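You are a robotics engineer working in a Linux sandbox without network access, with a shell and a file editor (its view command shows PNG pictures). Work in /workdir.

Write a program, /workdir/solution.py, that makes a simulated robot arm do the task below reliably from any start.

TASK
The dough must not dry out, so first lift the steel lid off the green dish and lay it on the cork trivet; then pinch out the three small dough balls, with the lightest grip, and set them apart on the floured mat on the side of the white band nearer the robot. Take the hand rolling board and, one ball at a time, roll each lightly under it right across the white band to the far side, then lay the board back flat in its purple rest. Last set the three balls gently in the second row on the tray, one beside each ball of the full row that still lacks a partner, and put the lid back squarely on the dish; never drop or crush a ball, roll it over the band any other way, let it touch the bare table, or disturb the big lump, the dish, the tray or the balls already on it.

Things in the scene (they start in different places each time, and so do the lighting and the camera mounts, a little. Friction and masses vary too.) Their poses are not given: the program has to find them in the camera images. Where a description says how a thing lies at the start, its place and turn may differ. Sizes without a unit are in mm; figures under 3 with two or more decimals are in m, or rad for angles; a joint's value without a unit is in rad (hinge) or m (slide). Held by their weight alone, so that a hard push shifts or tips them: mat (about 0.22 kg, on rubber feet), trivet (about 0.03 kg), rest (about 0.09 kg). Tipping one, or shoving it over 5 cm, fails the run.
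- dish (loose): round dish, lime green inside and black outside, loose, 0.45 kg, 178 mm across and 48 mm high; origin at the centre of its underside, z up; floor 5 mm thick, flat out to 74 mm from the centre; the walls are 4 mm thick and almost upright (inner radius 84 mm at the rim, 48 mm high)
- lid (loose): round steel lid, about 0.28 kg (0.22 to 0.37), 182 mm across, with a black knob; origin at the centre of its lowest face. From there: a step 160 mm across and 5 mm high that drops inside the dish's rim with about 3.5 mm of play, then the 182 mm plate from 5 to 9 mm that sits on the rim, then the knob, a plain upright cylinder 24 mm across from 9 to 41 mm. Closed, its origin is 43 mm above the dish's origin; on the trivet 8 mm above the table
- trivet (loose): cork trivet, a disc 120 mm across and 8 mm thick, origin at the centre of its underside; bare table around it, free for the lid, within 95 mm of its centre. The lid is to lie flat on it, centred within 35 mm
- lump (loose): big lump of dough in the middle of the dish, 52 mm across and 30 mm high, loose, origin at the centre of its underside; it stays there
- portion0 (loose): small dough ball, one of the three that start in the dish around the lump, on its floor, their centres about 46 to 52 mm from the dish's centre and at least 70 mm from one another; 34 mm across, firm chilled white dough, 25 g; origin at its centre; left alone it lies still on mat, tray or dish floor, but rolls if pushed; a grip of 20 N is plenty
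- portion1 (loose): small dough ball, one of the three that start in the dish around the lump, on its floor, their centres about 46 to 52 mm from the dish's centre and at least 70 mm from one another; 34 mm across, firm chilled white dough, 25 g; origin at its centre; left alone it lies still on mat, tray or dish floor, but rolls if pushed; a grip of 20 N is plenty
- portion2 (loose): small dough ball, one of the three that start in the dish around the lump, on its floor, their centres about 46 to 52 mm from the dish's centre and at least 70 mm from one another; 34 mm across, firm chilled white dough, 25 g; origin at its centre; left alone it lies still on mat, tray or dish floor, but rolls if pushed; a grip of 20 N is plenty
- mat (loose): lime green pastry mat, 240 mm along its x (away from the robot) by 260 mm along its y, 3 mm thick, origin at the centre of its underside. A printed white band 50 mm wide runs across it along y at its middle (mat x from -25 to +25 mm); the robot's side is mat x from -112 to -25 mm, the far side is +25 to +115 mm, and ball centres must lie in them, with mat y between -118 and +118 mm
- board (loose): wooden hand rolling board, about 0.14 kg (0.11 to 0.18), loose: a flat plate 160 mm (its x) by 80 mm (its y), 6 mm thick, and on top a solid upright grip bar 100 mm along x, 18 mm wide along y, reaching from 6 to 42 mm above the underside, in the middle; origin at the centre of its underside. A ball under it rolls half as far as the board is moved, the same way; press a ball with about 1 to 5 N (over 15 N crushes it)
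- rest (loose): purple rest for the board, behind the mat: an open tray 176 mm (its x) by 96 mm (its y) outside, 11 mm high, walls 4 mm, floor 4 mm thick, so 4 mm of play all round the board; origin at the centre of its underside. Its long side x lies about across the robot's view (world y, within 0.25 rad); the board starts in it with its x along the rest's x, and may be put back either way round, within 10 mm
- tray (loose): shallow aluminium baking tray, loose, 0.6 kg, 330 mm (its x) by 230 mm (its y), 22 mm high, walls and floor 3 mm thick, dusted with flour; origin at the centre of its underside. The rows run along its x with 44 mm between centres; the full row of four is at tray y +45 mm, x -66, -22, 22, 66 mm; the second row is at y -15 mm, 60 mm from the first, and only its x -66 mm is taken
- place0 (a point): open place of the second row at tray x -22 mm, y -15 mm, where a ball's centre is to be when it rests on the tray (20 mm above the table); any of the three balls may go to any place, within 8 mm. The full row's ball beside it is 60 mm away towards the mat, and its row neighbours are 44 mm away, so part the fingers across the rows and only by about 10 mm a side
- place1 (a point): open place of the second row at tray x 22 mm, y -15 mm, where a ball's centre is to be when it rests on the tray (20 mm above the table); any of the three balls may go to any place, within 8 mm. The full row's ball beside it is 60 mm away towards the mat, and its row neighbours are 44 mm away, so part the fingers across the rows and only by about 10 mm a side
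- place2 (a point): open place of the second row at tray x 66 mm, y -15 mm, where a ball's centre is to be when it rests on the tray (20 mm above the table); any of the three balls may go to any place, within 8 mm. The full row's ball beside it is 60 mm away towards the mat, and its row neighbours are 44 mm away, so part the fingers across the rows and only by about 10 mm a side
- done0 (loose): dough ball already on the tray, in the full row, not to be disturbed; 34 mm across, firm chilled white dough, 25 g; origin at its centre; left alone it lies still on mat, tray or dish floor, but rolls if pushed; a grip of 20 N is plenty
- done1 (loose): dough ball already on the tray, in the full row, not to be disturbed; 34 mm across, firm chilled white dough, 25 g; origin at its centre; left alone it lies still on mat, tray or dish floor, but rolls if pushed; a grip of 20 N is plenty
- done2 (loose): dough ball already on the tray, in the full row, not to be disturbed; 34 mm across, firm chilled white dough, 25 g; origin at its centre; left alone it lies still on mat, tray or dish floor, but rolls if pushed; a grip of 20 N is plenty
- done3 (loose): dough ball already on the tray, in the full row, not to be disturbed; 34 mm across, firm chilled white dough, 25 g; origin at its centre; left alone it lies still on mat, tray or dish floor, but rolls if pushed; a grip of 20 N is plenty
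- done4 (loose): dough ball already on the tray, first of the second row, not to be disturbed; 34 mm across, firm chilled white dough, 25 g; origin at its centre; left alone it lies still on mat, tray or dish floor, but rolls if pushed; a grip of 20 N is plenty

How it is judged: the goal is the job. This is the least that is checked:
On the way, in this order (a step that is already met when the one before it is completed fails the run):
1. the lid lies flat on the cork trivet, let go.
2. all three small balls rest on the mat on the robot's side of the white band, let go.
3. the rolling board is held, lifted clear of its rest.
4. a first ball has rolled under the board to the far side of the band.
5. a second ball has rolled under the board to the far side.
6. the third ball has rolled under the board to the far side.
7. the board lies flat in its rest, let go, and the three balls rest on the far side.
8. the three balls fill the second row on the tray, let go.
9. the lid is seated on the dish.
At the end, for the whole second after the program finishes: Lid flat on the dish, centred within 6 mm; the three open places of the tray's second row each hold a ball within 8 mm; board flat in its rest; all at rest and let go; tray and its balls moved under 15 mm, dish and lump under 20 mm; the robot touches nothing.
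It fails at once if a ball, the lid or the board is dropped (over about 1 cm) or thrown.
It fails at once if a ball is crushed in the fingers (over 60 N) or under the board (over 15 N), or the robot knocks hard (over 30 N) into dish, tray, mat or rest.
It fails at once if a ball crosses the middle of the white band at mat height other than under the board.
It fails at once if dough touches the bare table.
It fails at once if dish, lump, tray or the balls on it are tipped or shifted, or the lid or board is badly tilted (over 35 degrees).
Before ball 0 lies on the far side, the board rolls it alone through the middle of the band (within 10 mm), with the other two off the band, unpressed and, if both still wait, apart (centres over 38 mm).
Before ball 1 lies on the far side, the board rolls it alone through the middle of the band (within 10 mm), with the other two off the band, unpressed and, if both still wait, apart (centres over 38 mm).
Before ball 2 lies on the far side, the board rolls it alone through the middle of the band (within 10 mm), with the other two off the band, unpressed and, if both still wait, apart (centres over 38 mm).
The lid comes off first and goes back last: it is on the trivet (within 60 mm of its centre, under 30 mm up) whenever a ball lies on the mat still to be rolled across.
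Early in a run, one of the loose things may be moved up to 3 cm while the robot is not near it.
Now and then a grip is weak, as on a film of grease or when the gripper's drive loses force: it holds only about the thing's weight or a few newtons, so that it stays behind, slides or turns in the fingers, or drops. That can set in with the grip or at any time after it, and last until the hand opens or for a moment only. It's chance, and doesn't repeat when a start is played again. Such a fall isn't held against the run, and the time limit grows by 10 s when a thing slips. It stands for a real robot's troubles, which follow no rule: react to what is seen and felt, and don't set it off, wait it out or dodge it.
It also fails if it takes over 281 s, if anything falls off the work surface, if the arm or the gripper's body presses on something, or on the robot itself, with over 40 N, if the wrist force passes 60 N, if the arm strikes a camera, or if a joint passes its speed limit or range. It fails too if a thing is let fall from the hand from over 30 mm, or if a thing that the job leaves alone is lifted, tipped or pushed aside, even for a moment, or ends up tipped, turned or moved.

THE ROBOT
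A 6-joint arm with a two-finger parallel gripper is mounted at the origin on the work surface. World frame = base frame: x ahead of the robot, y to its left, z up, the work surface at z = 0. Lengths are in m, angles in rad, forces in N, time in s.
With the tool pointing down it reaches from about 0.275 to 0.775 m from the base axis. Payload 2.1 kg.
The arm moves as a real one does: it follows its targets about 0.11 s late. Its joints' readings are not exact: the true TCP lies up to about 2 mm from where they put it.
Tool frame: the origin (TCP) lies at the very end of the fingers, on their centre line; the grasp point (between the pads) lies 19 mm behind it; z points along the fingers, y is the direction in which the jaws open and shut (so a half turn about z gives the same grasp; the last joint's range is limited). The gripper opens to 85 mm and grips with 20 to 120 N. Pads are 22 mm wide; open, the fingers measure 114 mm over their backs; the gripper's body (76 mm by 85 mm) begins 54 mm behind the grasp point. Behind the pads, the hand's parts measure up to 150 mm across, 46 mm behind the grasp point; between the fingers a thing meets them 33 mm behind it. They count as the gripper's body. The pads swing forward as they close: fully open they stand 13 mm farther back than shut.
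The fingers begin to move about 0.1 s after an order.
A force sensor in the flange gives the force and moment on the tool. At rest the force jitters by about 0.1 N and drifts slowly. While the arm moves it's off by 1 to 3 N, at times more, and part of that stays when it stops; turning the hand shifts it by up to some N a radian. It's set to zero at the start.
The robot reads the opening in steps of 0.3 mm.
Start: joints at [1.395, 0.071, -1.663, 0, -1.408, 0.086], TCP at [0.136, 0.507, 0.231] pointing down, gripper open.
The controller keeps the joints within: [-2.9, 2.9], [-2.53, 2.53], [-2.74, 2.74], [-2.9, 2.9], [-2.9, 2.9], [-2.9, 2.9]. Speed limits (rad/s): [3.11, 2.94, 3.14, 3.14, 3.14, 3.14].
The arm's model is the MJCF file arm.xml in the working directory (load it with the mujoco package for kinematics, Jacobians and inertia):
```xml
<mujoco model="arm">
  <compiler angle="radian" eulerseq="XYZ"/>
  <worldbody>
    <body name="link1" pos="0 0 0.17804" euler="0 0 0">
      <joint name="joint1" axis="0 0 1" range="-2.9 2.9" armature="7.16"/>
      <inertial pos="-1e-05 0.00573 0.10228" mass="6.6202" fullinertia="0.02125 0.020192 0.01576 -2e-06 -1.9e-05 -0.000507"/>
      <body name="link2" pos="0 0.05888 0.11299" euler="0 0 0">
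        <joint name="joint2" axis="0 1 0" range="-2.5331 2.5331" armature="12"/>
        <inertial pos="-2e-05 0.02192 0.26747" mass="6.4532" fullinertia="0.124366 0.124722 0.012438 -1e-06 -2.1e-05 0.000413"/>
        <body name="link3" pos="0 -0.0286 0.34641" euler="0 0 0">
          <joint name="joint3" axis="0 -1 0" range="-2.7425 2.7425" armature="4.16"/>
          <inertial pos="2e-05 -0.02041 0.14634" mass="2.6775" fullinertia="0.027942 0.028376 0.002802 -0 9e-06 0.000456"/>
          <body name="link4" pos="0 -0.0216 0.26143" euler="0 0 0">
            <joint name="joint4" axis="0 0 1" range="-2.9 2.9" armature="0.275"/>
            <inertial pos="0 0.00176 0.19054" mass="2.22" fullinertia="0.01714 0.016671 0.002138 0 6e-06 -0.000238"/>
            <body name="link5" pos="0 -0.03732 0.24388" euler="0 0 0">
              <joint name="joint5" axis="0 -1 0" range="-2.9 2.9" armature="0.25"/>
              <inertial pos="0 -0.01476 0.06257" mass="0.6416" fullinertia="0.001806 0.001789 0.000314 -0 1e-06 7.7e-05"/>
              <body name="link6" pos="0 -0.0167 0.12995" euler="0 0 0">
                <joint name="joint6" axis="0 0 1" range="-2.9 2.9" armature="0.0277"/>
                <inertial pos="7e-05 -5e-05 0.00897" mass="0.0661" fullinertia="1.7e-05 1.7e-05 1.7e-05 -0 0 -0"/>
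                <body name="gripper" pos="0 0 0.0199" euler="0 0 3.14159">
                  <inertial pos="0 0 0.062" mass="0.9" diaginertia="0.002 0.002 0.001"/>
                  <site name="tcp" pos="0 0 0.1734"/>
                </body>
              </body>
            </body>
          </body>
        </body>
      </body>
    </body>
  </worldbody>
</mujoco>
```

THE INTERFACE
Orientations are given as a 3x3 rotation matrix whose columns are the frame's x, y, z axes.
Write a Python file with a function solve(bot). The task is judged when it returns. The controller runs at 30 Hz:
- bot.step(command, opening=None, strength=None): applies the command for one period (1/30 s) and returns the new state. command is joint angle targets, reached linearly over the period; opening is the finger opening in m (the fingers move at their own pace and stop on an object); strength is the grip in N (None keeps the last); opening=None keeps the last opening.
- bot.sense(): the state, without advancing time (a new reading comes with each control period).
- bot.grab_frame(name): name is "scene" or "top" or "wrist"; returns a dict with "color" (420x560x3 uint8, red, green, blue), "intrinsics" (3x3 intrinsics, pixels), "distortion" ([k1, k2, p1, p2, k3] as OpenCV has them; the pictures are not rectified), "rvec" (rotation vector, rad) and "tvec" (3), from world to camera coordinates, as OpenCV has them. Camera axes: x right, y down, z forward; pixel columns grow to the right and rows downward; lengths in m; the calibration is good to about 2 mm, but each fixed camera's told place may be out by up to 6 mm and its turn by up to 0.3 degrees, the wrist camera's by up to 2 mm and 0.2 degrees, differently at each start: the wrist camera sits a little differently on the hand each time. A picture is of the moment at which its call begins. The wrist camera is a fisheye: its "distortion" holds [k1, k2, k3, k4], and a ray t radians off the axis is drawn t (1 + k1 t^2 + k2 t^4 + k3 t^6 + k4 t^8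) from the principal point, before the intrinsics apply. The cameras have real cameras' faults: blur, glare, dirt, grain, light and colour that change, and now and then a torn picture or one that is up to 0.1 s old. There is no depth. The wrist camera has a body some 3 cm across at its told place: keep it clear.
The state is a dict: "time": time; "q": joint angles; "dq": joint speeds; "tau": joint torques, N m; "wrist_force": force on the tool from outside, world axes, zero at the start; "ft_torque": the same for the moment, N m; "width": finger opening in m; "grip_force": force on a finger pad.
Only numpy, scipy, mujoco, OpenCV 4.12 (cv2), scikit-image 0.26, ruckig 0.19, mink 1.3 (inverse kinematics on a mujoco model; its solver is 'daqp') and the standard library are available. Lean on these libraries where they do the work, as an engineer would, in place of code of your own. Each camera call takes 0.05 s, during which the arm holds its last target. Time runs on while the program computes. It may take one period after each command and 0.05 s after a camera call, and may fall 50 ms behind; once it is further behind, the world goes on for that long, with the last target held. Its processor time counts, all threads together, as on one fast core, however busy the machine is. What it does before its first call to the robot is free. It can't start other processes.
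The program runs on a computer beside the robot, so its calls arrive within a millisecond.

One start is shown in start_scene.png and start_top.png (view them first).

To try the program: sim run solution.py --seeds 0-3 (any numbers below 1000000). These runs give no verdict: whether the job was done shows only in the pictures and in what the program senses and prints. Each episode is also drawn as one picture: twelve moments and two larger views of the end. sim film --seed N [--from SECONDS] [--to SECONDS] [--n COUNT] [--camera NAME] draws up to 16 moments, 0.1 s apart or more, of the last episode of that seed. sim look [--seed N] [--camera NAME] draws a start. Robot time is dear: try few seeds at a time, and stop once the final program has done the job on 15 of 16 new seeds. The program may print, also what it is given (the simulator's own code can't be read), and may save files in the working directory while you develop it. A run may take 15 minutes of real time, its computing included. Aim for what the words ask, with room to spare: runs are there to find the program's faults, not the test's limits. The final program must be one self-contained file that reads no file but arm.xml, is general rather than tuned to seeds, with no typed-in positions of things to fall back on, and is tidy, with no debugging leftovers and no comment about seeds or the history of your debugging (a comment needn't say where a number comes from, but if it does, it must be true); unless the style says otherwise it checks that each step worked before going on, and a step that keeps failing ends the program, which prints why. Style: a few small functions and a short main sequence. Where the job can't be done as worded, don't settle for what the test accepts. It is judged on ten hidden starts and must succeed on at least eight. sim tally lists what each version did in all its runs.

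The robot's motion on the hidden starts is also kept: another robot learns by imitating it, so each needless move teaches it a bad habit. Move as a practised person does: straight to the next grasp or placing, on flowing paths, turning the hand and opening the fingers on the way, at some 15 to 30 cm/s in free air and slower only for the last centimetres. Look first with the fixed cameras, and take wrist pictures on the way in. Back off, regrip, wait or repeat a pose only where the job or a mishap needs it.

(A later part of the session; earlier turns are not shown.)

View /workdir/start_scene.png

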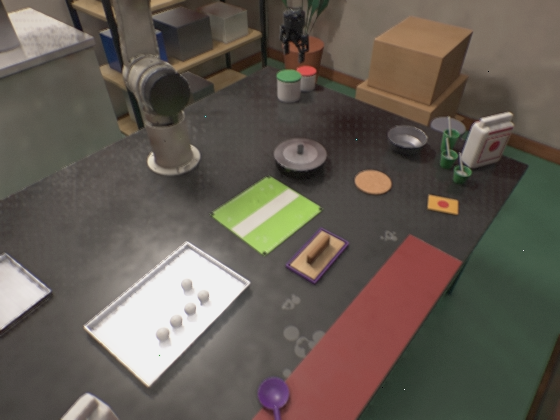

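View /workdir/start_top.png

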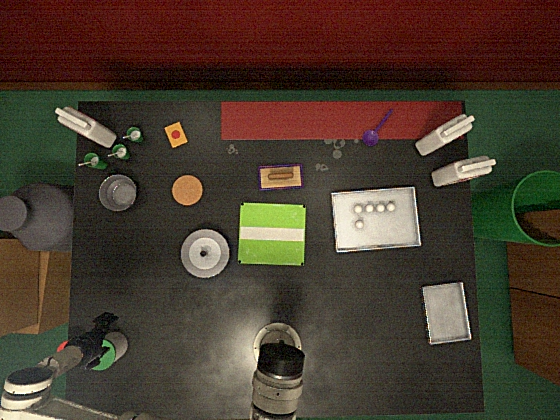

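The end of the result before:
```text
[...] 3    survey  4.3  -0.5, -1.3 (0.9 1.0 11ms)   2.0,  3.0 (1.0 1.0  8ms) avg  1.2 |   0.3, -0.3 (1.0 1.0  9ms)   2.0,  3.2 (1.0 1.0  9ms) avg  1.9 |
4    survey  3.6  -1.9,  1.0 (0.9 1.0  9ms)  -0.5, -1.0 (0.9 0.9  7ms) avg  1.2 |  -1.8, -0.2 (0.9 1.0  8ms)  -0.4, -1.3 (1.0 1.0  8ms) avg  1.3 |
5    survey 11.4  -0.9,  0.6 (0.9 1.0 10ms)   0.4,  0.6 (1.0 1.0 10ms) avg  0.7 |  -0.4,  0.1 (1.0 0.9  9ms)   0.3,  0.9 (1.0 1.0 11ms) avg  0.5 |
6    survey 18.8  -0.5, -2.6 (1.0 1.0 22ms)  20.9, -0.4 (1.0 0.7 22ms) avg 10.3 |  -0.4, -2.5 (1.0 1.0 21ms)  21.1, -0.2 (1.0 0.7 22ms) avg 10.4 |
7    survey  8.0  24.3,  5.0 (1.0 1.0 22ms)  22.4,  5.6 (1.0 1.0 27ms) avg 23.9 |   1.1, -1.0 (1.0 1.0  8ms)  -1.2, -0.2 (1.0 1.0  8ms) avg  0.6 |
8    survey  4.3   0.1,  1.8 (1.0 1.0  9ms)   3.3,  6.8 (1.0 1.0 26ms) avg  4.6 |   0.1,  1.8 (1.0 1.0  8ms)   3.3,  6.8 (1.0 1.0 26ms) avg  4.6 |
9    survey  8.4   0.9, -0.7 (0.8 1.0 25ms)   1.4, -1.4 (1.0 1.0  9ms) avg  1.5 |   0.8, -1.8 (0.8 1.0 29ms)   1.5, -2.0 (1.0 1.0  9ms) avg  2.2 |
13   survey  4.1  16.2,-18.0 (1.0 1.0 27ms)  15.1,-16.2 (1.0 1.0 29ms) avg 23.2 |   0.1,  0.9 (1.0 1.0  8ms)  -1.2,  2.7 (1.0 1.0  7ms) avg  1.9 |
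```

```bash
cd /workdir && python3 - <<'EOF'
import sys; sys.path.insert(0,'dev')
from ed import Ed
e=Ed()
e.rep('''        self.likely = lambda xy: 1  # where it is worth searching for
''','''        self.reach = 0.036 if grip is PINCH else 0.055  # how far from there a wrist picture is searched
        self.likely = lambda xy: 1  # and at which places
''')
e.rep('''        best = refine(self.shape, view, guess, 0.003, free_z)
''','''        if reach < cell:
            return refine(self.shape, view, guess, reach, free_z)
        best = refine(self.shape, view, guess, 0.003, free_z)
''')
e.rep('''self.spot(view, self.pose, 0.036 if self.grip is PINCH else 0.055, self.astray)''','''self.spot(view, self.pose, self.reach, self.astray)''')
e.rep('''    def find_balls(self, views):''','''    def pin_tray(self, views):
        """Place the tray relative to the mat, which cancels most of the fixed cameras' errors.

        The wrist camera then only refines this, for it can mistake the foot of the wall for the rim.
        """
        fits = [[thing.spot(view, thing.pose, 0.04) for thing in (self.tray, self.mat)] for view in views]
        poses = [(tray.xy + self.mat.pose.xy - mat.xy, tray.yaw) for (tray, a), (mat, b) in fits if min(a, b) > 0.8]
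        if poses:
            xy, yaw = np.mean(poses, 0)
            self.tray.put(Pose(xy, yaw.real, 0.0))
            self.tray.reach = 0.006

    def find_balls(self, views):''')
e.rep('''        thing.look(views[-1])
''','''        thing.reach = 0.055
        thing.look(views[-1])
''')
e.rep('''        pinch(arm, table, ball, arm.goal.yaw)
''','''        pinch(arm, table, ball, arm.goal.yaw)
        if ball is table.balls[-1]:  # by now the mat is well known, and the arm hides neither it nor the tray
            table.pin_tray(arm.overview())
''')
e.rep('''        return View(frame, flat_pose(np.linalg.inv(world_to_camera(frame)) @ self.mount), self.state["width"])
''','''        return View(frame, flat_pose(np.linalg.inv(world_to_camera(frame)) @ self.mount), self.state["width"])

    def overview(self):
        return [self.snap("top"), self.snap("scene")]
''')
e.rep('''Table([arm.snap(camera) for camera in ("top", "scene")])''','Table(arm.overview())')
e.rep('''table.find_balls([arm.snap(camera) for camera in ("top", "scene")])''','table.find_balls(arm.overview())')
e.rep('''[arm.snap(camera) for camera in ("top", "scene", "wrist")])''','[*arm.overview(), arm.snap()])')
e.rep('''    arm.glimpse = now if now and apart(now, arm.grasped) > least else None
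''','''    possible = now and abs((now.xy - arm.grasped.xy).imag) < 0.0015  # it cannot move through the pads
    arm.glimpse = now if possible and apart(now, arm.grasped) > least else None
''')
e.save()
EOF
awk 'length>120{print FILENAME": "FNR}' solution.py
cat > dev/t20.py <<'EOF'
from lib import *
for r in sys.argv[1:]:
    vs,st=load(r); L=[l.split() for l in open(f'data/r{r}.txt')]
    def med(name,q):
        G=[x for x in L if x[1:3]==['spot',name] and float(x[12])>q]
        return G and Pose(complex(*np.median([[float(x[3]),float(x[4])] for x in G],0))/1e3,np.median([float(x[6]) for x in G]),0)
    tray,mat=med('tray',.7),med('mat',.7)
    if not tray: continue
    tops=[i for i,v in enumerate(vs) if v[1]=='top'][:2]; tb=Table([vs[tops[0]][2],vs[tops[0]+1][2]]); tb.mat.put(mat)
    t0=time.process_time(); tb.pin_tray([vs[tops[1]][2],vs[tops[1]+1][2]]); dt=time.process_time()-t0
    prior=tb.tray.pose; X=[x for x in L if x[1:3]==['spot','tray'] and float(x[0])<vs[-1][0]]
    V=[min((v for v in vs if v[1]=='wrist'),key=lambda v:abs(v[0]-float(x[0])))[2] for x in X[:6]]
    out=[]
    for v in V: a=tb.tray.look(v); out.append(f'{abs(tb.tray.pose.xy-tray.xy)*1e3:.1f}{"" if a else "?"}')
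    worst=[]
    for k in range(8):
        tb.tray.put(tray._replace(xy=tray.xy+.007*turn(k*np.pi/4))); ok=[tb.tray.look(v) for v in V[:3]]; worst.append(abs(tb.tray.pose.xy-tray.xy)*1e3)
    print(f'{r:4s} reach {tb.tray.reach} {dt*1e3:2.0f}ms prior {abs(prior.xy-tray.xy)*1e3:.1f} yaw {prior.yaw-tray.yaw:6.3f} ->',' '.join(out),'| from 7 mm off: worst %.1f'%max(worst))
EOF
python3 dev/t20.py 510 511 400 401 402 306 202 100 101 103 14 15 2 3 4 5 6 7 8 9 13
```

```text
510  reach 0.006 14ms prior 3.8 yaw  0.021 -> 0.9 0.5 1.0 1.2 0.3 1.5 | from 7 mm off: worst 1.0
511  reach 0.006 16ms prior 5.1 yaw  0.016 -> 0.5? 1.0 0.2 0.2 1.7 0.4 | from 7 mm off: worst 13.0
400  reach 0.006 17ms prior 1.6 yaw  0.011 -> 1.6? 0.4 1.9 0.4 1.1 1.3 | from 7 mm off: worst 8.7
401  reach 0.006 15ms prior 4.3 yaw  0.013 -> 3.6 0.8 3.8 0.8 0.9 1.3 | from 7 mm off: worst 3.8
402  reach 0.006 29ms prior 0.6 yaw  0.015 -> 0.6 1.5 0.6 1.1 1.3 0.8 | from 7 mm off: worst 0.8
306  reach 0.006 17ms prior 2.4 yaw  0.019 -> 0.5 1.2 0.8 0.6 1.3 0.5 | from 7 mm off: worst 1.0
202  reach 0.006 16ms prior 1.6 yaw  0.014 -> 0.6 1.3 0.7 0.5 1.2 0.8 | from 7 mm off: worst 0.8
100  reach 0.006 27ms prior 2.9 yaw  0.017 -> 0.5 1.0 0.8 0.6 0.8 0.9 | from 7 mm off: worst 0.9
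101  reach 0.006 18ms prior 3.7 yaw  0.017 -> 0.5 0.5 0.6 1.0 0.6 1.3 | from 7 mm off: worst 0.8
103  reach 0.006 28ms prior 5.4 yaw  0.012 -> 5.4? 1.0 0.1 2.7 0.0 1.5 | from 7 mm off: worst 11.6
14   reach 0.006 19ms prior 1.3 yaw  0.019 -> 0.4 0.7 0.5 0.7 0.5 0.8 | from 7 mm off: worst 0.5
15   reach 0.006 17ms prior 0.9 yaw  0.017 -> 0.6 1.2 0.7 0.5 1.4 0.6 | from 7 mm off: worst 15.7
2    reach 0.006 18ms prior 2.4 yaw  0.016 -> 0.2 1.1 0.4 0.7 0.8 0.7 | from 7 mm off: worst 9.9
3    reach 0.006 15ms prior 1.9 yaw  0.017 -> 0.2 1.0 0.6 0.6 1.5 1.0 | from 7 mm off: worst 17.2
4    reach 0.006 19ms prior 1.3 yaw  0.011 -> 0.4 1.2 0.1 0.9 0.1 0.9 | from 7 mm off: worst 0.1
5    reach 0.006 19ms prior 0.5 yaw  0.021 -> 0.4 1.1 0.8 0.6 0.6 0.7 | from 7 mm off: worst 0.7
6    reach 0.006 43ms prior 2.5 yaw  0.017 -> 0.4 0.2 0.9 1.0 0.6 0.8 | from 7 mm off: worst 1.0
7    reach 0.006 21ms prior 0.6 yaw  0.013 -> 0.1 0.9 0.1 1.3 0.3 1.3 | from 7 mm off: worst 21.3
8    reach 0.006 38ms prior 4.6 yaw  0.005 -> 1.0 0.1 2.2 0.2 1.6 0.7 | from 7 mm off: worst 2.5
9    reach 0.006 35ms prior 2.2 yaw  0.004 -> 0.6 0.9 0.1 1.2 1.8 1.1 | from 7 mm off: worst 15.2
13   reach 0.006 17ms prior 1.9 yaw  0.015 -> 0.7 0.3 1.1 | from 7 mm off: worst 1.3
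```

```bash
cd /workdir && cat > dev/t21.py <<'EOF'
from lib import *
rows=lambda n:[ring(BALL_R,BALL_ON_TRAY,GREY,False,n)._replace(ball=c) for c in ROWED]
R12=rows(12)
M={'rim6':lambda v,g:refine(TRAY,v,g,.006),'rim4':lambda v,g:refine(TRAY,v,g,.004),
 'r12':lambda v,g:refine(TRAY+R12,v,g,.006),'r32>rim':lambda v,g:refine(TRAY,v,refine(TRAY+ROWS,v,g,.006)[0],.003),'r12>rim':lambda v,g:refine(TRAY,v,refine(TRAY+R12,v,g,.006)[0],.003)}
res={(k,d):[] for k in M for d in (.003,.005,.007)}; pri=[]
for r in sys.argv[1:]:
    vs,st=load(r); L=[l.split() for l in open(f'data/r{r}.txt')]
    def med(name,q):
        G=[x for x in L if x[1:3]==['spot',name] and float(x[12])>q]
        return G and Pose(complex(*np.median([[float(x[3]),float(x[4])] for x in G],0))/1e3,np.median([float(x[6]) for x in G]),0)
    tray,mat=med('tray',.7),med('mat',.7)
    X=[x for x in L if x[1:3]==['spot','tray'] and float(x[0])<vs[-1][0]]
    V=[min((v for v in vs if v[1]=='wrist'),key=lambda v:abs(v[0]-float(x[0])))[2] for x in X[:2]]
    for (k,d),o in res.items():
        for j in range(8):
            p=tray._replace(xy=tray.xy+d*turn(j*np.pi/4),yaw=tray.yaw+.015)
            for v in V:
                q,s=M[k](v,p)
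                if s>FAINT: p=q
            o.append((abs(p.xy-tray.xy)*1e3,s))
    tops=[i for i,v in enumerate(vs) if v[1]=='top'][:2]; tb=Table([vs[tops[0]][2],vs[tops[0]+1][2]]); row=[]
    for v in (vs[tops[1]][2],vs[tops[1]+1][2]):
        m,_=tb.mat.spot(v,mat,.03); t,s=tb.tray.spot(v,tb.tray.pose,.04); t2,s2=refine(ROWS,v,t,.008)
        row+=[t.xy+mat.xy-m.xy-tray.xy,t2.xy+mat.xy-m.xy-tray.xy]
    pri.append(row)
for k,o in res.items(): o=np.array(o); print(k,'bad',(o[:,0]>5).sum(),'of',len(o),'unseen',(o[:,1]<FAINT).sum(),'p90 %.1f'%np.percentile(o[:,0],90))
P=np.array(pri)*1e3
for n,e in (('top rim',P[:,0]),('top rows',P[:,1]),('scene rim',P[:,2]),('scene rows',P[:,3]),('rows avg',P[:,[1,3]].mean(1))): print(n,np.round(np.sort(abs(e))[[10,-3,-2,-1]],1))
EOF
python3 dev/t21.py 510 511 400 401 402 306 202 100 101 103 14 15 2 3 4 5 6 7 8 9 13
```

```text
('rim6', 0.003) bad 0 of 168 unseen 0 p90 1.2
('rim6', 0.005) bad 0 of 168 unseen 0 p90 1.2
('rim6', 0.007) bad 9 of 168 unseen 0 p90 1.5
('rim4', 0.003) bad 0 of 168 unseen 0 p90 1.2
('rim4', 0.005) bad 9 of 168 unseen 2 p90 1.5
('rim4', 0.007) bad 40 of 168 unseen 6 p90 14.0
('r12', 0.003) bad 0 of 168 unseen 0 p90 1.9
('r12', 0.005) bad 0 of 168 unseen 0 p90 1.9
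('r12', 0.007) bad 9 of 168 unseen 4 p90 2.0
('r32>rim', 0.003) bad 0 of 168 unseen 0 p90 1.2
('r32>rim', 0.005) bad 0 of 168 unseen 0 p90 1.2
('r32>rim', 0.007) bad 6 of 168 unseen 1 p90 1.3
('r12>rim', 0.003) bad 0 of 168 unseen 0 p90 1.2
('r12>rim', 0.005) bad 0 of 168 unseen 0 p90 1.2
('r12>rim', 0.007) bad 7 of 168 unseen 0 p90 1.3
top rim [1.8 3.  3.8 9.1]
top rows [3.1 5.1 6.7 8.7]
scene rim [ 3.   7.   7.6 21.1]
scene rows [ 2.4  5.7  7.3 21.5]
rows avg [ 2.3  4.9  5.1 10. ]
```

```bash
cd /workdir && python3 - <<'EOF'
import sys; sys.path.insert(0,'dev')
from ed import Ed
e=Ed()
e.rep('''SEARCH_CENTRE, SEARCH_REACH = 0.5 + 0j, 0.6  # the square in front of the arm that the fixed cameras search
''','''SURVEY_CENTRE, SURVEY_REACH = 0.5 + 0j, 0.6  # the square in front of the arm that the fixed cameras search
REACH, BALL_REACH = 0.055, 0.036  # how far around its believed place the wrist camera searches for a thing
''')
e.rep('Pose(SEARCH_CENTRE, yaw, z), SEARCH_REACH','Pose(SURVEY_CENTRE, yaw, z), SURVEY_REACH')
e.rep('''        self.reach = 0.036 if grip is PINCH else 0.055  # how far from there a wrist picture is searched
        self.likely = lambda xy: 1  # and at which places
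''','''        self.reach = BALL_REACH if grip is PINCH else REACH
        self.likely = lambda xy: 1  # where it is worth searching for
''')
e.rep('thing.reach = 0.055','thing.reach = REACH')
e.rep('views[-1], guess, 0.036)','views[-1], guess, BALL_REACH)')
e.save()
EOF
cat > dev/t22.py <<'EOF'
from lib import *
from collections import defaultdict
S={'lid':LID,'trivet':TRIVET,'mat':MAT,'board':BOARD,'rest':REST,'ball':BALL}
res=defaultdict(list)
for r in sys.argv[1:]:
    vs,st=load(r); L=[l.split() for l in open(f'data/r{r}.txt')]
    W=[v for v in vs if v[1]=='wrist']
    # the two approach looks before each closing look; truth = that closing look
    for i,x in enumerate(L):
        if x[1:2]!=['GRASP'] or float(x[0])>vs[-1][0]: continue
        name,t=x[2],float(x[0]); P=[y for y in L[:i] if y[1:3]==['spot',name] and y[-1]!='free' and t-3<float(y[0])<t-.1]
        if not P or float(P[-1][12])<.6: continue
        c=P[-1]; z={'lid':LID_ON_DISH if t<10 else LID_ON_TRIVET,'board':.004,'ball':.022 if t<30 else .02}[name]
        true=Pose(complex(float(c[3]),float(c[4]))/1e3,float(c[6]) if name=='board' else 0,z)
        ts=sorted({float(y[0]) for y in P[:-1]})[-2:]
        V=[min(W,key=lambda v:abs(v[0]-tt))[2] for tt in ts]
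        for j in range(6):
            th=Thing(name,S[name],true._replace(xy=true.xy+.012*turn(j*np.pi/3),yaw=true.yaw+.05*(name=='board')),PINCH if name=='ball' else None)
            a=[th.look(v) for v in V]; e=abs(th.pose.xy-true.xy)*1e3
            res[name+('' if t<30 else '-late')].append((e,a[-1] if a else False,r,t))
    for name in('mat','trivet','rest'):
        G=[x for x in L if x[1:3]==['spot',name] and float(x[12])>.8 and float(x[0])<vs[-1][0]]
        if len(G)<2: continue
        G=G[-2:] if name=='trivet' else G[:3]
        true=Pose(complex(float(G[-1][3]),float(G[-1][4]))/1e3,float(G[-1][6]),0)
        V=[min(W,key=lambda v:abs(v[0]-float(g[0])))[2] for g in G[:2]]
        for j in range(6):
            th=Thing(name,S[name],true._replace(xy=true.xy+(.012 if name=='rest' else .035)*turn(j*np.pi/3),yaw=true.yaw+.05))
            a=[th.look(v) for v in V]; res[name].append((abs(th.pose.xy-true.xy)*1e3,a[-1],r,0))
for k,o in res.items():
    bad=[(x[2],x[3],round(x[0])) for x in o if x[0]>6 and x[1]]
    print(k,len(o),'agreed',sum(bool(x[1]) for x in o),'p95 err %.1f'%np.percentile([x[0] for x in o if x[1]],95),'agreed but wrong:',len(bad),sorted(set(bad)))
EOF
python3 dev/t22.py 510 511 400 401 402 306 304 202 100 101 103 14 5 6 7 8
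```

```text
lid 102 agreed 102 p95 err 1.7 agreed but wrong: 0 []
ball 282 agreed 204 p95 err 2.5 agreed but wrong: 0 []
board 90 agreed 67 p95 err 4.2 agreed but wrong: 1 [('510', 26.07, 6)]
ball-late 294 agreed 206 p95 err 2.9 agreed but wrong: 0 []
lid-late 102 agreed 102 p95 err 2.5 agreed but wrong: 0 []
mat 96 agreed 90 p95 err 2.7 agreed but wrong: 0 []
trivet 96 agreed 81 p95 err 0.1 agreed but wrong: 0 []
rest 96 agreed 93 p95 err 1.1 agreed but wrong: 0 []
board-late 42 agreed 36 p95 err 0.9 agreed but wrong: 0 []
```

```bash
cd /workdir && awk 'length>120{print FILENAME": "FNR}' solution.py; md5sum solution.py; sim run solution.py --seeds 510-511 | grep -v drawn; python3 dev/ends.py 510 511
```

View /workdir/e.png

```bash
cd /workdir && sed -n 1,60p solution.py; sed -n '/^class Thing/,/^# -.* motion/p' solution.py
```

```text
1470269dc01bce6a8bd4b95747e8c753  solution.py
seed 510: ran (83.49 s, 0.39 s of it while the program computed)
  peaks (forces smoothed over 0.04 s; joint_speed as a share of its limit): {'wrist_N': 6.2, 'joint_speed': 0.59}
  printed:
    ball_to_mat: the ball slipped out of the fingers
    the board has shifted in the fingers
    roll_balls: a ball has yet to cross the band
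    Done.
seed 511: ran (78.08 s, 0.37 s of it while the program computed)
  peaks (forces smoothed over 0.04 s; joint_speed as a share of its limit): {'wrist_N': 6.23, 'joint_speed': 0.61}
  printed:
    the board has shifted in the fingers
    ball_to_tray: the ball slipped out of the fingers
    Done.
2 run
```

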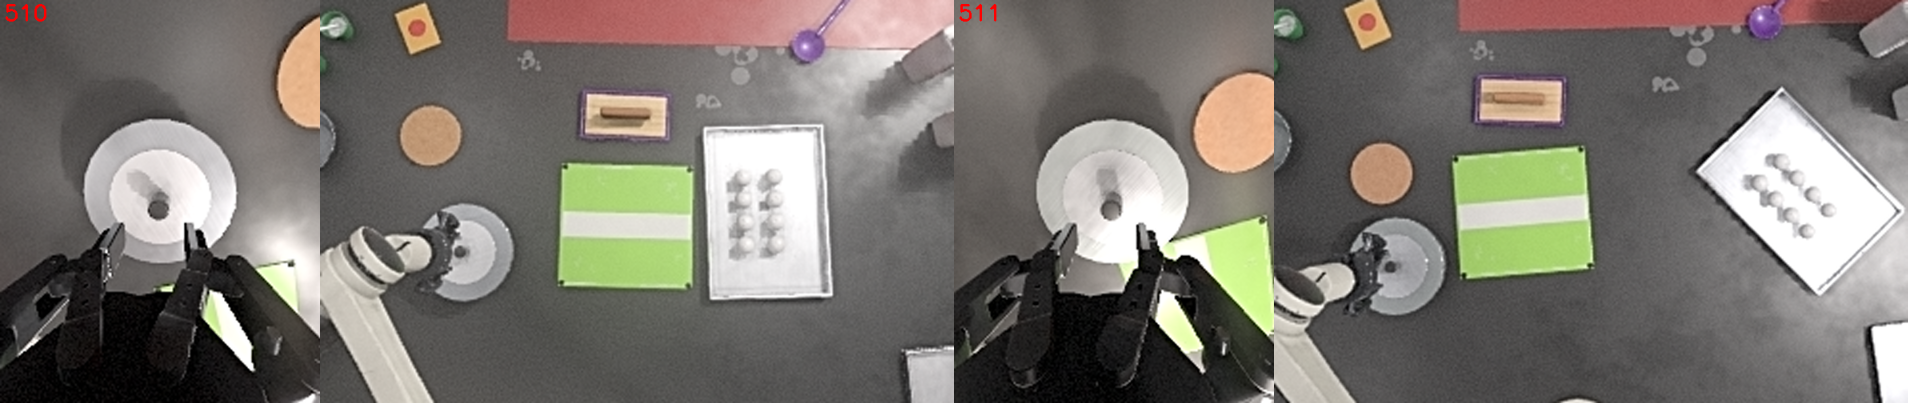

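```text
"""Uncover the dough, roll three balls across the mat's band, row them on the tray, cover the dough.

Things are found by their known outlines: roughly with the fixed cameras, then closely with the
wrist camera on the way in. Units are m, rad, N and s; a place on the table is the complex x + iy.
"""
from collections import deque, namedtuple

import cv2
import mink
import mujoco
import numpy as np
import ruckig

cv2.setNumThreads(1)

Pose = namedtuple("Pose", "xy yaw z")
# width: of the part gripped; height: of the fingertips over the thing's origin when gripping it.
Grip = namedtuple("Grip", "width opening strength height")

PERIOD, SHUTTER, LAG = 1 / 30, 0.05, 0.11
FLANGE = 0.173  # from the fingertips to the force sensor
TRIES = 5
SURVEY_CENTRE, SURVEY_REACH = 0.5 + 0j, 0.6  # the square in front of the arm that the fixed cameras search
REACH, BALL_REACH = 0.055, 0.036  # how far around its believed place the wrist camera searches for a thing
FAINT, CLEAR = 0.45, 0.7  # shares of an outline that count as a doubtful and as a sure sighting

BALL_R, LUMP_R, DISH_R, LID_R = 0.017, 0.026, 0.089, 0.091
LID_ON_DISH, LID_ON_TRIVET, BOARD_IN_REST = 0.043, 0.008, 0.004
BALL_IN_DISH, BALL_ON_MAT, BALL_ON_TRAY = 0.022, 0.020, 0.020
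PLACES = np.array([-0.022, 0.022, 0.066]) - 0.015j
ROWED = np.r_[np.array([-0.066, -0.022, 0.022, 0.066]) + 0.045j, -0.066 - 0.015j]
LANES = (0.075, 0.0, -0.075)  # mat y of the three balls
RUN_UP = 0.052  # a ball starts and ends this far from the middle of the band
PRESS = 2.5

KNOB = Grip(0.024, 0.056, 30, 0.014)
BAR = Grip(0.018, 0.050, 60, 0.011)
PINCH = Grip(0.034, 0.052, 20, -0.011)


class Mishap(Exception):
    """A step went wrong and may be tried again, after looking for the thing that is `lost`."""

    def __init__(self, why, lost=None):
        super().__init__(why)
        self.lost = lost


def turn(angle):
    return np.exp(1j * angle)


def within(frame, xy):
    return frame.xy + xy * turn(frame.yaw)


def seen_from(frame, xy):
    return (xy - frame.xy) * turn(-frame.yaw)


class Thing:
    """A thing's outline and where it is believed to be."""

    def __init__(self, name, shape, pose, grip=None):
        self.name, self.shape, self.grip = name, shape, grip
        self.sightings = []
        self.reach = BALL_REACH if grip is PINCH else REACH
        self.likely = lambda xy: 1  # where it is worth searching for
        self.put(pose)

    def put(self, pose, astray=False):
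        """A thing `astray` has fallen or slid, and may be tilted or at an unknown height."""
        self.pose = self.latest = pose
        self.astray, self.seen = astray, False

    def spot(self, view, guess, reach, free_z=False):
        """The pose near `guess` in this one picture, and the share of the outline found there."""
        cell = max(abs(self.shape[0].points).max() / 30, 0.0015)
        if reach < cell:
            return refine(self.shape, view, guess, reach, free_z)
        best = refine(self.shape, view, guess, 0.003, free_z)
        for level in (0.0, -0.012, 0.012) if free_z else (0.0,):
            if best[1] < 0.85:
                pose, _ = search(self.shape, [view], guess, reach, 0.1, cell, [level], self.likely)
                best = max(best, refine(self.shape, view, pose, 2 * cell, free_z), key=lambda fit: fit[1])
        return best

    def look(self, view):
        """Update from a wrist picture. True if it agrees with the one before, as a torn one would not."""
        if abs(view.xy - self.pose.xy) > 0.3:
            return False
        pose, share = self.spot(view, self.pose, self.reach, self.astray)
        if share < FAINT:
            return False
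        agreed, self.latest = abs(pose.xy - self.latest.xy) < 0.005, pose
        if agreed or share > CLEAR:
            self.pose, self.seen = pose, True
            if abs(view.xy - pose.xy) < 0.15:
                self.sightings.append(pose.xy)
        return agreed


class Table:
    """Everything on the table, as far as it is known."""

    def __init__(self, views):
        self.things, self.balls, self.false_balls = [], [], []
        self.mat = self.find(views, "mat", MAT, 0, 0, 0.25)
        self.tray = self.find(views, "tray", TRAY, 0, 0, np.pi / 2)
        self.lid = self.find(views, "lid", LID, LID_ON_DISH, grip=KNOB)
        self.board = self.find(views, "board", BOARD, BOARD_IN_REST, np.pi / 2, 0.25, BAR)
        self.trivet = self.find(views, "trivet", TRIVET, 0)
        self.dish = Thing("dish", DISH, self.lid.pose._replace(z=0))
        self.rest = Thing("rest", REST, self.board.pose._replace(z=0))
        self.lid_home = None  # where the closed lid was seen from close by, and the hand's yaw then
        self.board_put_away = True
        self.orient_tray(views)

    def find(self, views, name, shape, z, yaw=0.0, swing=0.0, grip=None):
        def likely(xy):
            return in_reach(xy) & clear_of(xy, [(other.pose.xy, 0) for other in self.things], 0.16)

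        cell = max(abs(shape[0].points).max() / 19, 0.005)
        pose, score = search(shape, views, Pose(SURVEY_CENTRE, yaw, z), SURVEY_REACH, swing, cell, likely=likely)
        if score < 0.2:
            raise Mishap(f"the fixed cameras do not show the {name}")
        self.things.append(Thing(name, shape, pose, grip))
        return self.things[-1]

    def orient_tray(self, views):
        """The rim looks the same after a half turn; the balls on the tray do not."""
        ways = [self.tray.pose._replace(yaw=self.tray.pose.yaw + half) for half in (0, np.pi)]
        self.tray.put(max(ways, key=lambda way: sum(search(ROWS, [view], way, 0.021, 0, 0.003)[1] for view in views)))

    def pin_tray(self, views):
        """Place the tray relative to the mat, which cancels most of the fixed cameras' errors.

        The wrist camera then only refines this, for it can mistake the foot of the wall for the rim.
        """
        fits = [[thing.spot(view, thing.pose, 0.04) for thing in (self.tray, self.mat)] for view in views]
        poses = [(tray.xy + self.mat.pose.xy - mat.xy, tray.yaw) for (tray, a), (mat, b) in fits if min(a, b) > 0.8]
        if poses:
            xy, yaw = np.mean(poses, 0)
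            self.tray.put(Pose(xy, yaw.real, 0.0))
            self.tray.reach = 0.006

    def find_balls(self, views):
        def likely(xy):
            apart = clear_of(xy, [(ball.pose.xy, 0) for ball in self.balls], 0.06)
            return apart & (abs(abs(xy - centre.xy) - 0.049) < 0.01)

        rough, _ = search(DISH, views, self.dish.pose, 0.045, 0, 0.003)
        if abs(rough.xy - self.dish.pose.xy) > 0.018:
            self.dish.put(rough)
        centre = self.dish.pose._replace(z=BALL_IN_DISH)
        for _ in range(3):
            self.add_ball(search(BALL, views, centre, 0.06, 0, 0.003, likely=likely)[0])

    def add_ball(self, pose):
        ball = Thing("ball", BALL, pose, PINCH)
        ball.likely = lambda xy: clear_of(xy, self.dough_around(ball), 0.008)  # other dough looks just like it
        self.balls.append(ball)

    def dough_around(self, ball):
        """Place and radius of every other piece of dough."""
        places = [other.pose.xy for other in self.balls if other is not ball] + list(within(self.tray.pose, ROWED))
        return [(xy, BALL_R) for xy in places] + [(self.dish.pose.xy, LUMP_R)]

    def in_dish(self, thing):
        return abs(thing.pose.xy - self.dish.pose.xy) < DISH_R

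    def on_mat(self, ball):
        return seen_from(self.mat.pose, ball.pose.xy)

    def lid_seat(self):
        """Where the lid was at first, which cancels the camera's errors, unless the dish has moved since."""
        lately = np.mean([xy for xy in self.dish.sightings if abs(xy - self.dish.pose.xy) < 0.01] or self.dish.pose.xy)
        return self.lid_home.xy if abs(lately - self.lid_home.xy) < 0.007 else lately

    def next_to_roll(self, side=1):
        """A ball left on the band comes first; then the others in order across the mat."""
        waiting = [ball for ball in self.balls if self.on_mat(ball).real < 0.04]
        return min(waiting, default=None,
                   key=lambda ball: side * self.on_mat(ball).imag - (self.on_mat(ball).real > -0.04))

    def unchecked(self):
        return [ball for ball in self.balls if not ball.seen]

    def find_ball_again(self, ball, views):
        """Look under the hand first, in the wrist picture (the last of `views`), then all around."""
        def likely(xy):
            known = self.dough_around(ball) + self.false_balls + [(self.lid.pose.xy, KNOB.width)]
            return in_reach(xy) & clear_of(xy, known, 0.012)

        def on_white(xy):
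            on_band = inside(seen_from(self.mat.pose, xy), 0.025, 0.13)
            return on_band | inside(seen_from(self.tray.pose, xy), 0.165, 0.115)

        guess = ball.pose._replace(z=BALL_ON_MAT)
        ball.pose, share = ball.spot(views[-1], guess, BALL_REACH)
        stayed = share > CLEAR and likely(ball.pose.xy)
        if not stayed:
            found = [search(BALL, views, guess, 0.4, 0, 0.003, likely=likely),
                     search(BALL_ON_WHITE, views, guess, 0.4, 0, 0.003, likely=lambda xy: likely(xy) & on_white(xy))]
            ball.pose = max(found, key=lambda each: each[1])[0]
        ball.shape = BALL_ON_WHITE if on_white(ball.pose.xy) else BALL
        raised = on_white(ball.pose.xy) or inside(self.on_mat(ball), 0.12, 0.13)
        ball.put(ball.pose._replace(z=BALL_IN_DISH if self.in_dish(ball) else BALL_ON_MAT if raised else BALL_R))
        ball.seen = stayed

    def find_again(self, thing, views):
        """Search widely for a thing that was dropped or is not where it was thought to be."""
        def likely(xy):
            return in_reach(xy) * (1 - (abs(xy - guess.xy) / 0.3) ** 2)

        if thing in self.balls:
            return self.find_ball_again(thing, views)
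        guess, levels = thing.pose._replace(z=0), (0.004, 0.024, 0.044) if thing.grip else (0.0,)
        swing = np.pi / 2 if thing is self.board else 0.2
        shape = FALLEN_LID if thing is self.lid else thing.shape
        thing.put(search(shape, views, guess, 0.2, swing, 0.005, levels, likely)[0], astray=bool(thing.grip))
        thing.reach = REACH
        thing.look(views[-1])
        for owner, seat, play, z in ((self.lid, self.dish, 0.006, LID_ON_DISH),
                                     (self.lid, self.trivet, 0.045, LID_ON_TRIVET),
                                     (self.board, self.rest, 0.006, BOARD_IN_REST)):
            if thing is owner and abs(thing.pose.xy - seat.pose.xy) < play and abs(thing.pose.z - z) < 0.007:
                thing.put(thing.pose._replace(z=z))


# ---------------------------------------------------------------- motion
```

```bash
cd /workdir && cat > dev/t23.py <<'EOF'
from lib import *
for r in sys.argv[1:]:
    vs,st=load(r); L=[l.split() for l in open(f'data/r{r}.txt')]; W=[v for v in vs if v[1]=='wrist']
    view=lambda t:min(W,key=lambda v:abs(v[0]-t))[2]
    g=[float(x[0]) for x in L if x[1:3]==['GRASP','board']]+[999]
    for g0,g1 in zip(g,g[1:]):
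        x=[x for x in L if x[1:3]==['spot','board'] and abs(float(x[0])-g0)<.01][0]; v=view(g0)
        b=Thing('board',BOARD,Pose(0,0,0),BAR); p,_=b.spot(v,Pose(complex(float(x[3]),float(x[4]))/1e3,float(x[6]),.004),.008); off=relative(v.hand,p)
        def see(v):
            q,s=b.spot(v,Pose(within(v.hand,off.xy),v.hand.yaw+off.yaw,v.hand.z+off.z),.012,True); return relative(v.hand,q) if s>CLEAR and q.z<v.hand.z-.004 else None
        ref=see(v); out=[]
        for t in sorted({float(x[0]) for x in L if x[1:3]==['spot','board'] and x[-1]=='free' and g0<float(x[0])<min(g1,vs[-1][0])}):
            n=see(view(t))
            if not n: out.append('-'); continue
            d=(n.xy-ref.xy)*1e3; dz=(n.z-ref.z)*1e3; big=max(abs(d),abs(dz))>3
            out.append(f'{dz:.1f}'+('' if not big else 'x' if abs(d.imag)>1.5 else f'!({d:.1f})'))
        print(f'{r:4s}',' '.join(out))
EOF
python3 dev/t23.py 510 511 400 401 402 306 202 100 101 103 14 5 6 8 2 3 4
```

```text
510  0.1 -0.3 0.1 -0.5 0.3 -0.3 0.3 0.7
511  0.2 - -10.2x -10.4x - -13.0x 0.8 0.8
511  0.1 -10.6x -10.5x -11.1x -1.3 0.8
511  0.0 -10.8x -0.5 0.1 -2.0 0.7 1.1
400  1.1 0.2 - -0.1 1.4 0.1 1.4 0.3
401  -0.1 -0.3 0.3 -0.1 0.4 -0.1 0.3 0.6 0.1 -25.6!(-0.0-0.6j) - -0.0
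401  0.4 0.8
402  -0.0 -0.5 1.2 1.9
402  0.5 -0.3 0.1 -0.5 0.0 -0.5 0.6 0.4
306  0.5 0.5 1.1 0.3 0.9 0.3 1.3 0.8
202  0.2 0.3 0.8 0.1 0.5 0.0 0.8 0.2
100  -0.5 -1.7 -0.0 -0.7 0.2 -0.9 0.2 0.4
101  -
101  -0.7 -1.1 -0.2 -0.8 0.1 -0.8 0.3 0.7
103  0.3 -0.4 0.0 -0.4 1.7 -0.3 1.3 0.5
14   -
14   -
14   0.1 -0.6 -0.2 -0.6 -0.1 -0.5 0.5 0.8
5    0.5 -0.1 0.9 0.3 0.8 0.0 1.1 0.8
6    0.3 -0.2 -0.1 -0.7 -0.5 -0.6 0.2 0.2
8    0.3 -0.3 -0.1 -0.8 -0.0 -0.7 0.8 0.7
Traceback (most recent call last):
  File "/workdir/dev/t23.py", line 7, in <module>
    x=[x for x in L if x[1:3]==['spot','board'] and abs(float(x[0])-g0)<.01][0]; v=view(g0)
      ~~~~~~~~~~~~~~~~~~~~~~~~~~~~~~~~~~~~~~~~~~~~~~~~~~~~~~~~~~~~~~~~~~~~~~^^^
IndexError: list index out of range
```

```bash
cd /workdir && md5sum solution.py; sim run solution.py --seeds 600-603 | grep -v drawn; python3 dev/ends.py 600 601 602 603
```

View /workdir/e.png

```text
1470269dc01bce6a8bd4b95747e8c753  solution.py
seed 600: ran (73.91 s, 0.66 s of it while the program computed)
  peaks (forces smoothed over 0.04 s; joint_speed as a share of its limit): {'wrist_N': 6.7, 'joint_speed': 0.6}
  printed:
    Done.
seed 601: ran (74.33 s, 0.41 s of it while the program computed)
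  peaks (forces smoothed over 0.04 s; joint_speed as a share of its limit): {'wrist_N': 6.62, 'joint_speed': 0.7}
  printed:
    Done.
seed 602: ran (76.47 s, 0.35 s of it while the program computed)
  peaks (forces smoothed over 0.04 s; joint_speed as a share of its limit): {'wrist_N': 5.89, 'joint_speed': 0.68}
  printed:
    ball_to_tray: the ball slipped out of the fingers
    Done.
seed 603: ran (78.49 s, 0.53 s of it while the program computed)
  peaks (forces smoothed over 0.04 s; joint_speed as a share of its limit): {'wrist_N': 6.9, 'joint_speed': 0.68}
  printed:
    roll_balls: the board slipped out of the fingers
    Done.
4 run
```

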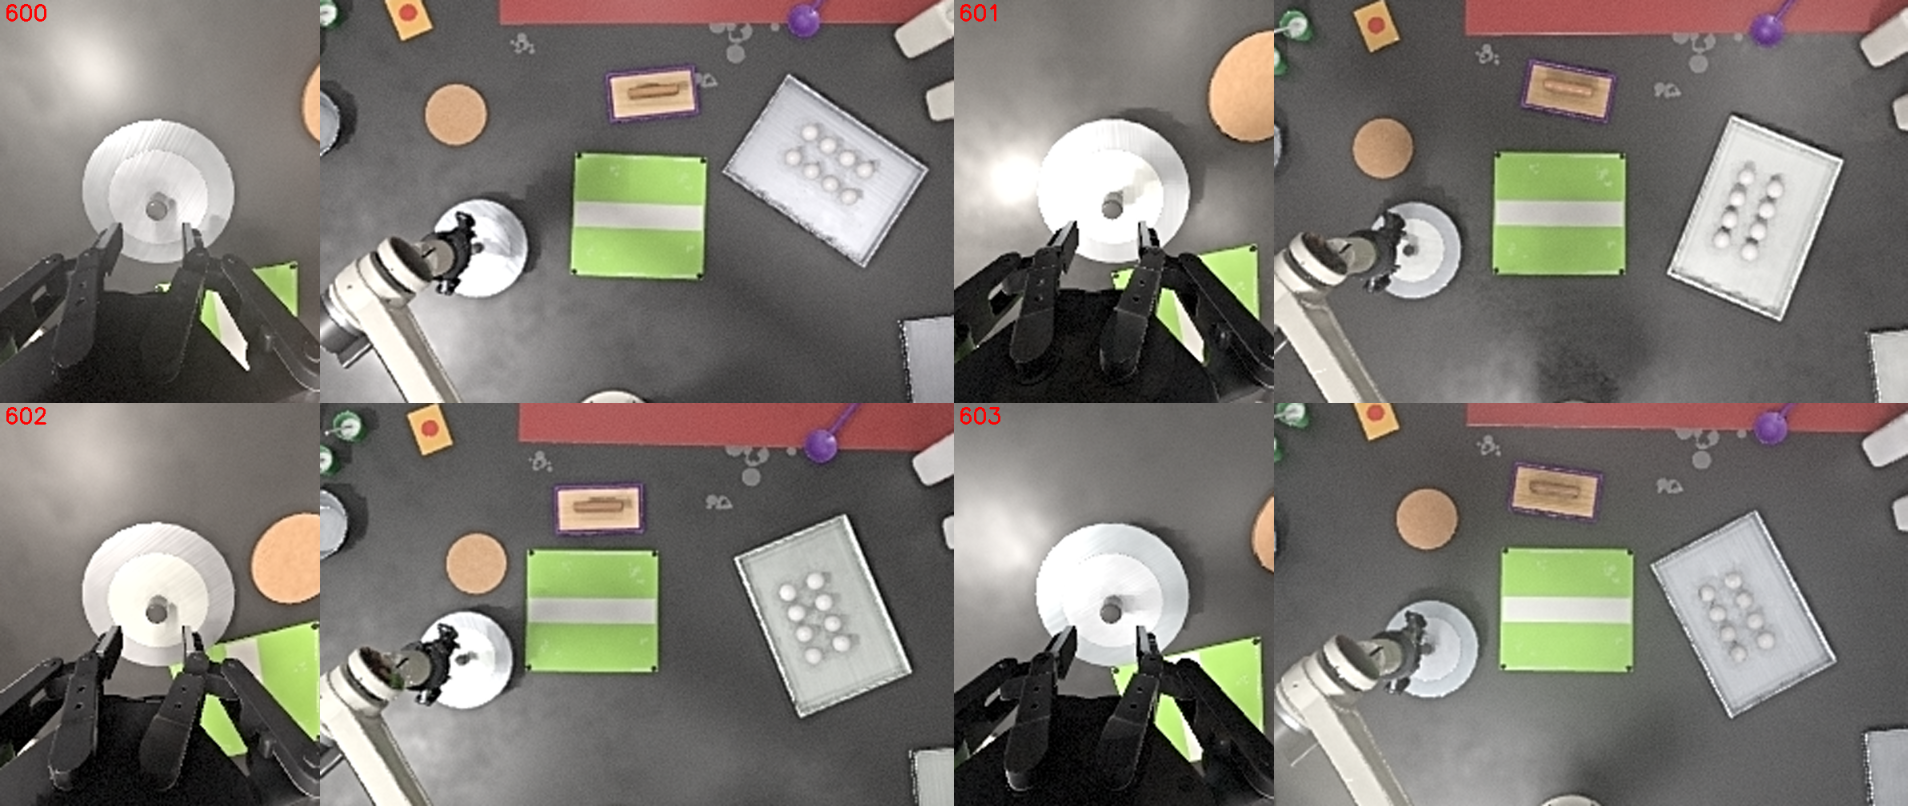

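```bash
cd /workdir && sim run solution.py --seeds 604-607 | grep -v drawn; python3 dev/ends.py 604 605 606 607
```

View /workdir/e.png

```text
seed 604: ran (72.33 s, 0.61 s of it while the program computed)
  peaks (forces smoothed over 0.04 s; joint_speed as a share of its limit): {'wrist_N': 6.69, 'joint_speed': 0.67}
  printed:
    Done.
seed 605: ran (73.67 s, 0.63 s of it while the program computed)
  peaks (forces smoothed over 0.04 s; joint_speed as a share of its limit): {'wrist_N': 6.26, 'joint_speed': 0.59}
  printed:
    Done.
seed 606: ran (72.72 s, 0.33 s of it while the program computed)
  peaks (forces smoothed over 0.04 s; joint_speed as a share of its limit): {'wrist_N': 12.14, 'joint_speed': 0.67}
  printed:
    the board has shifted in the fingers
    the board stopped short in the rest
    Done.
seed 607: ran (73.73 s, 0.63 s of it while the program computed)
  peaks (forces smoothed over 0.04 s; joint_speed as a share of its limit): {'wrist_N': 6.45, 'joint_speed': 0.62}
  printed:
    Done.
4 run
```

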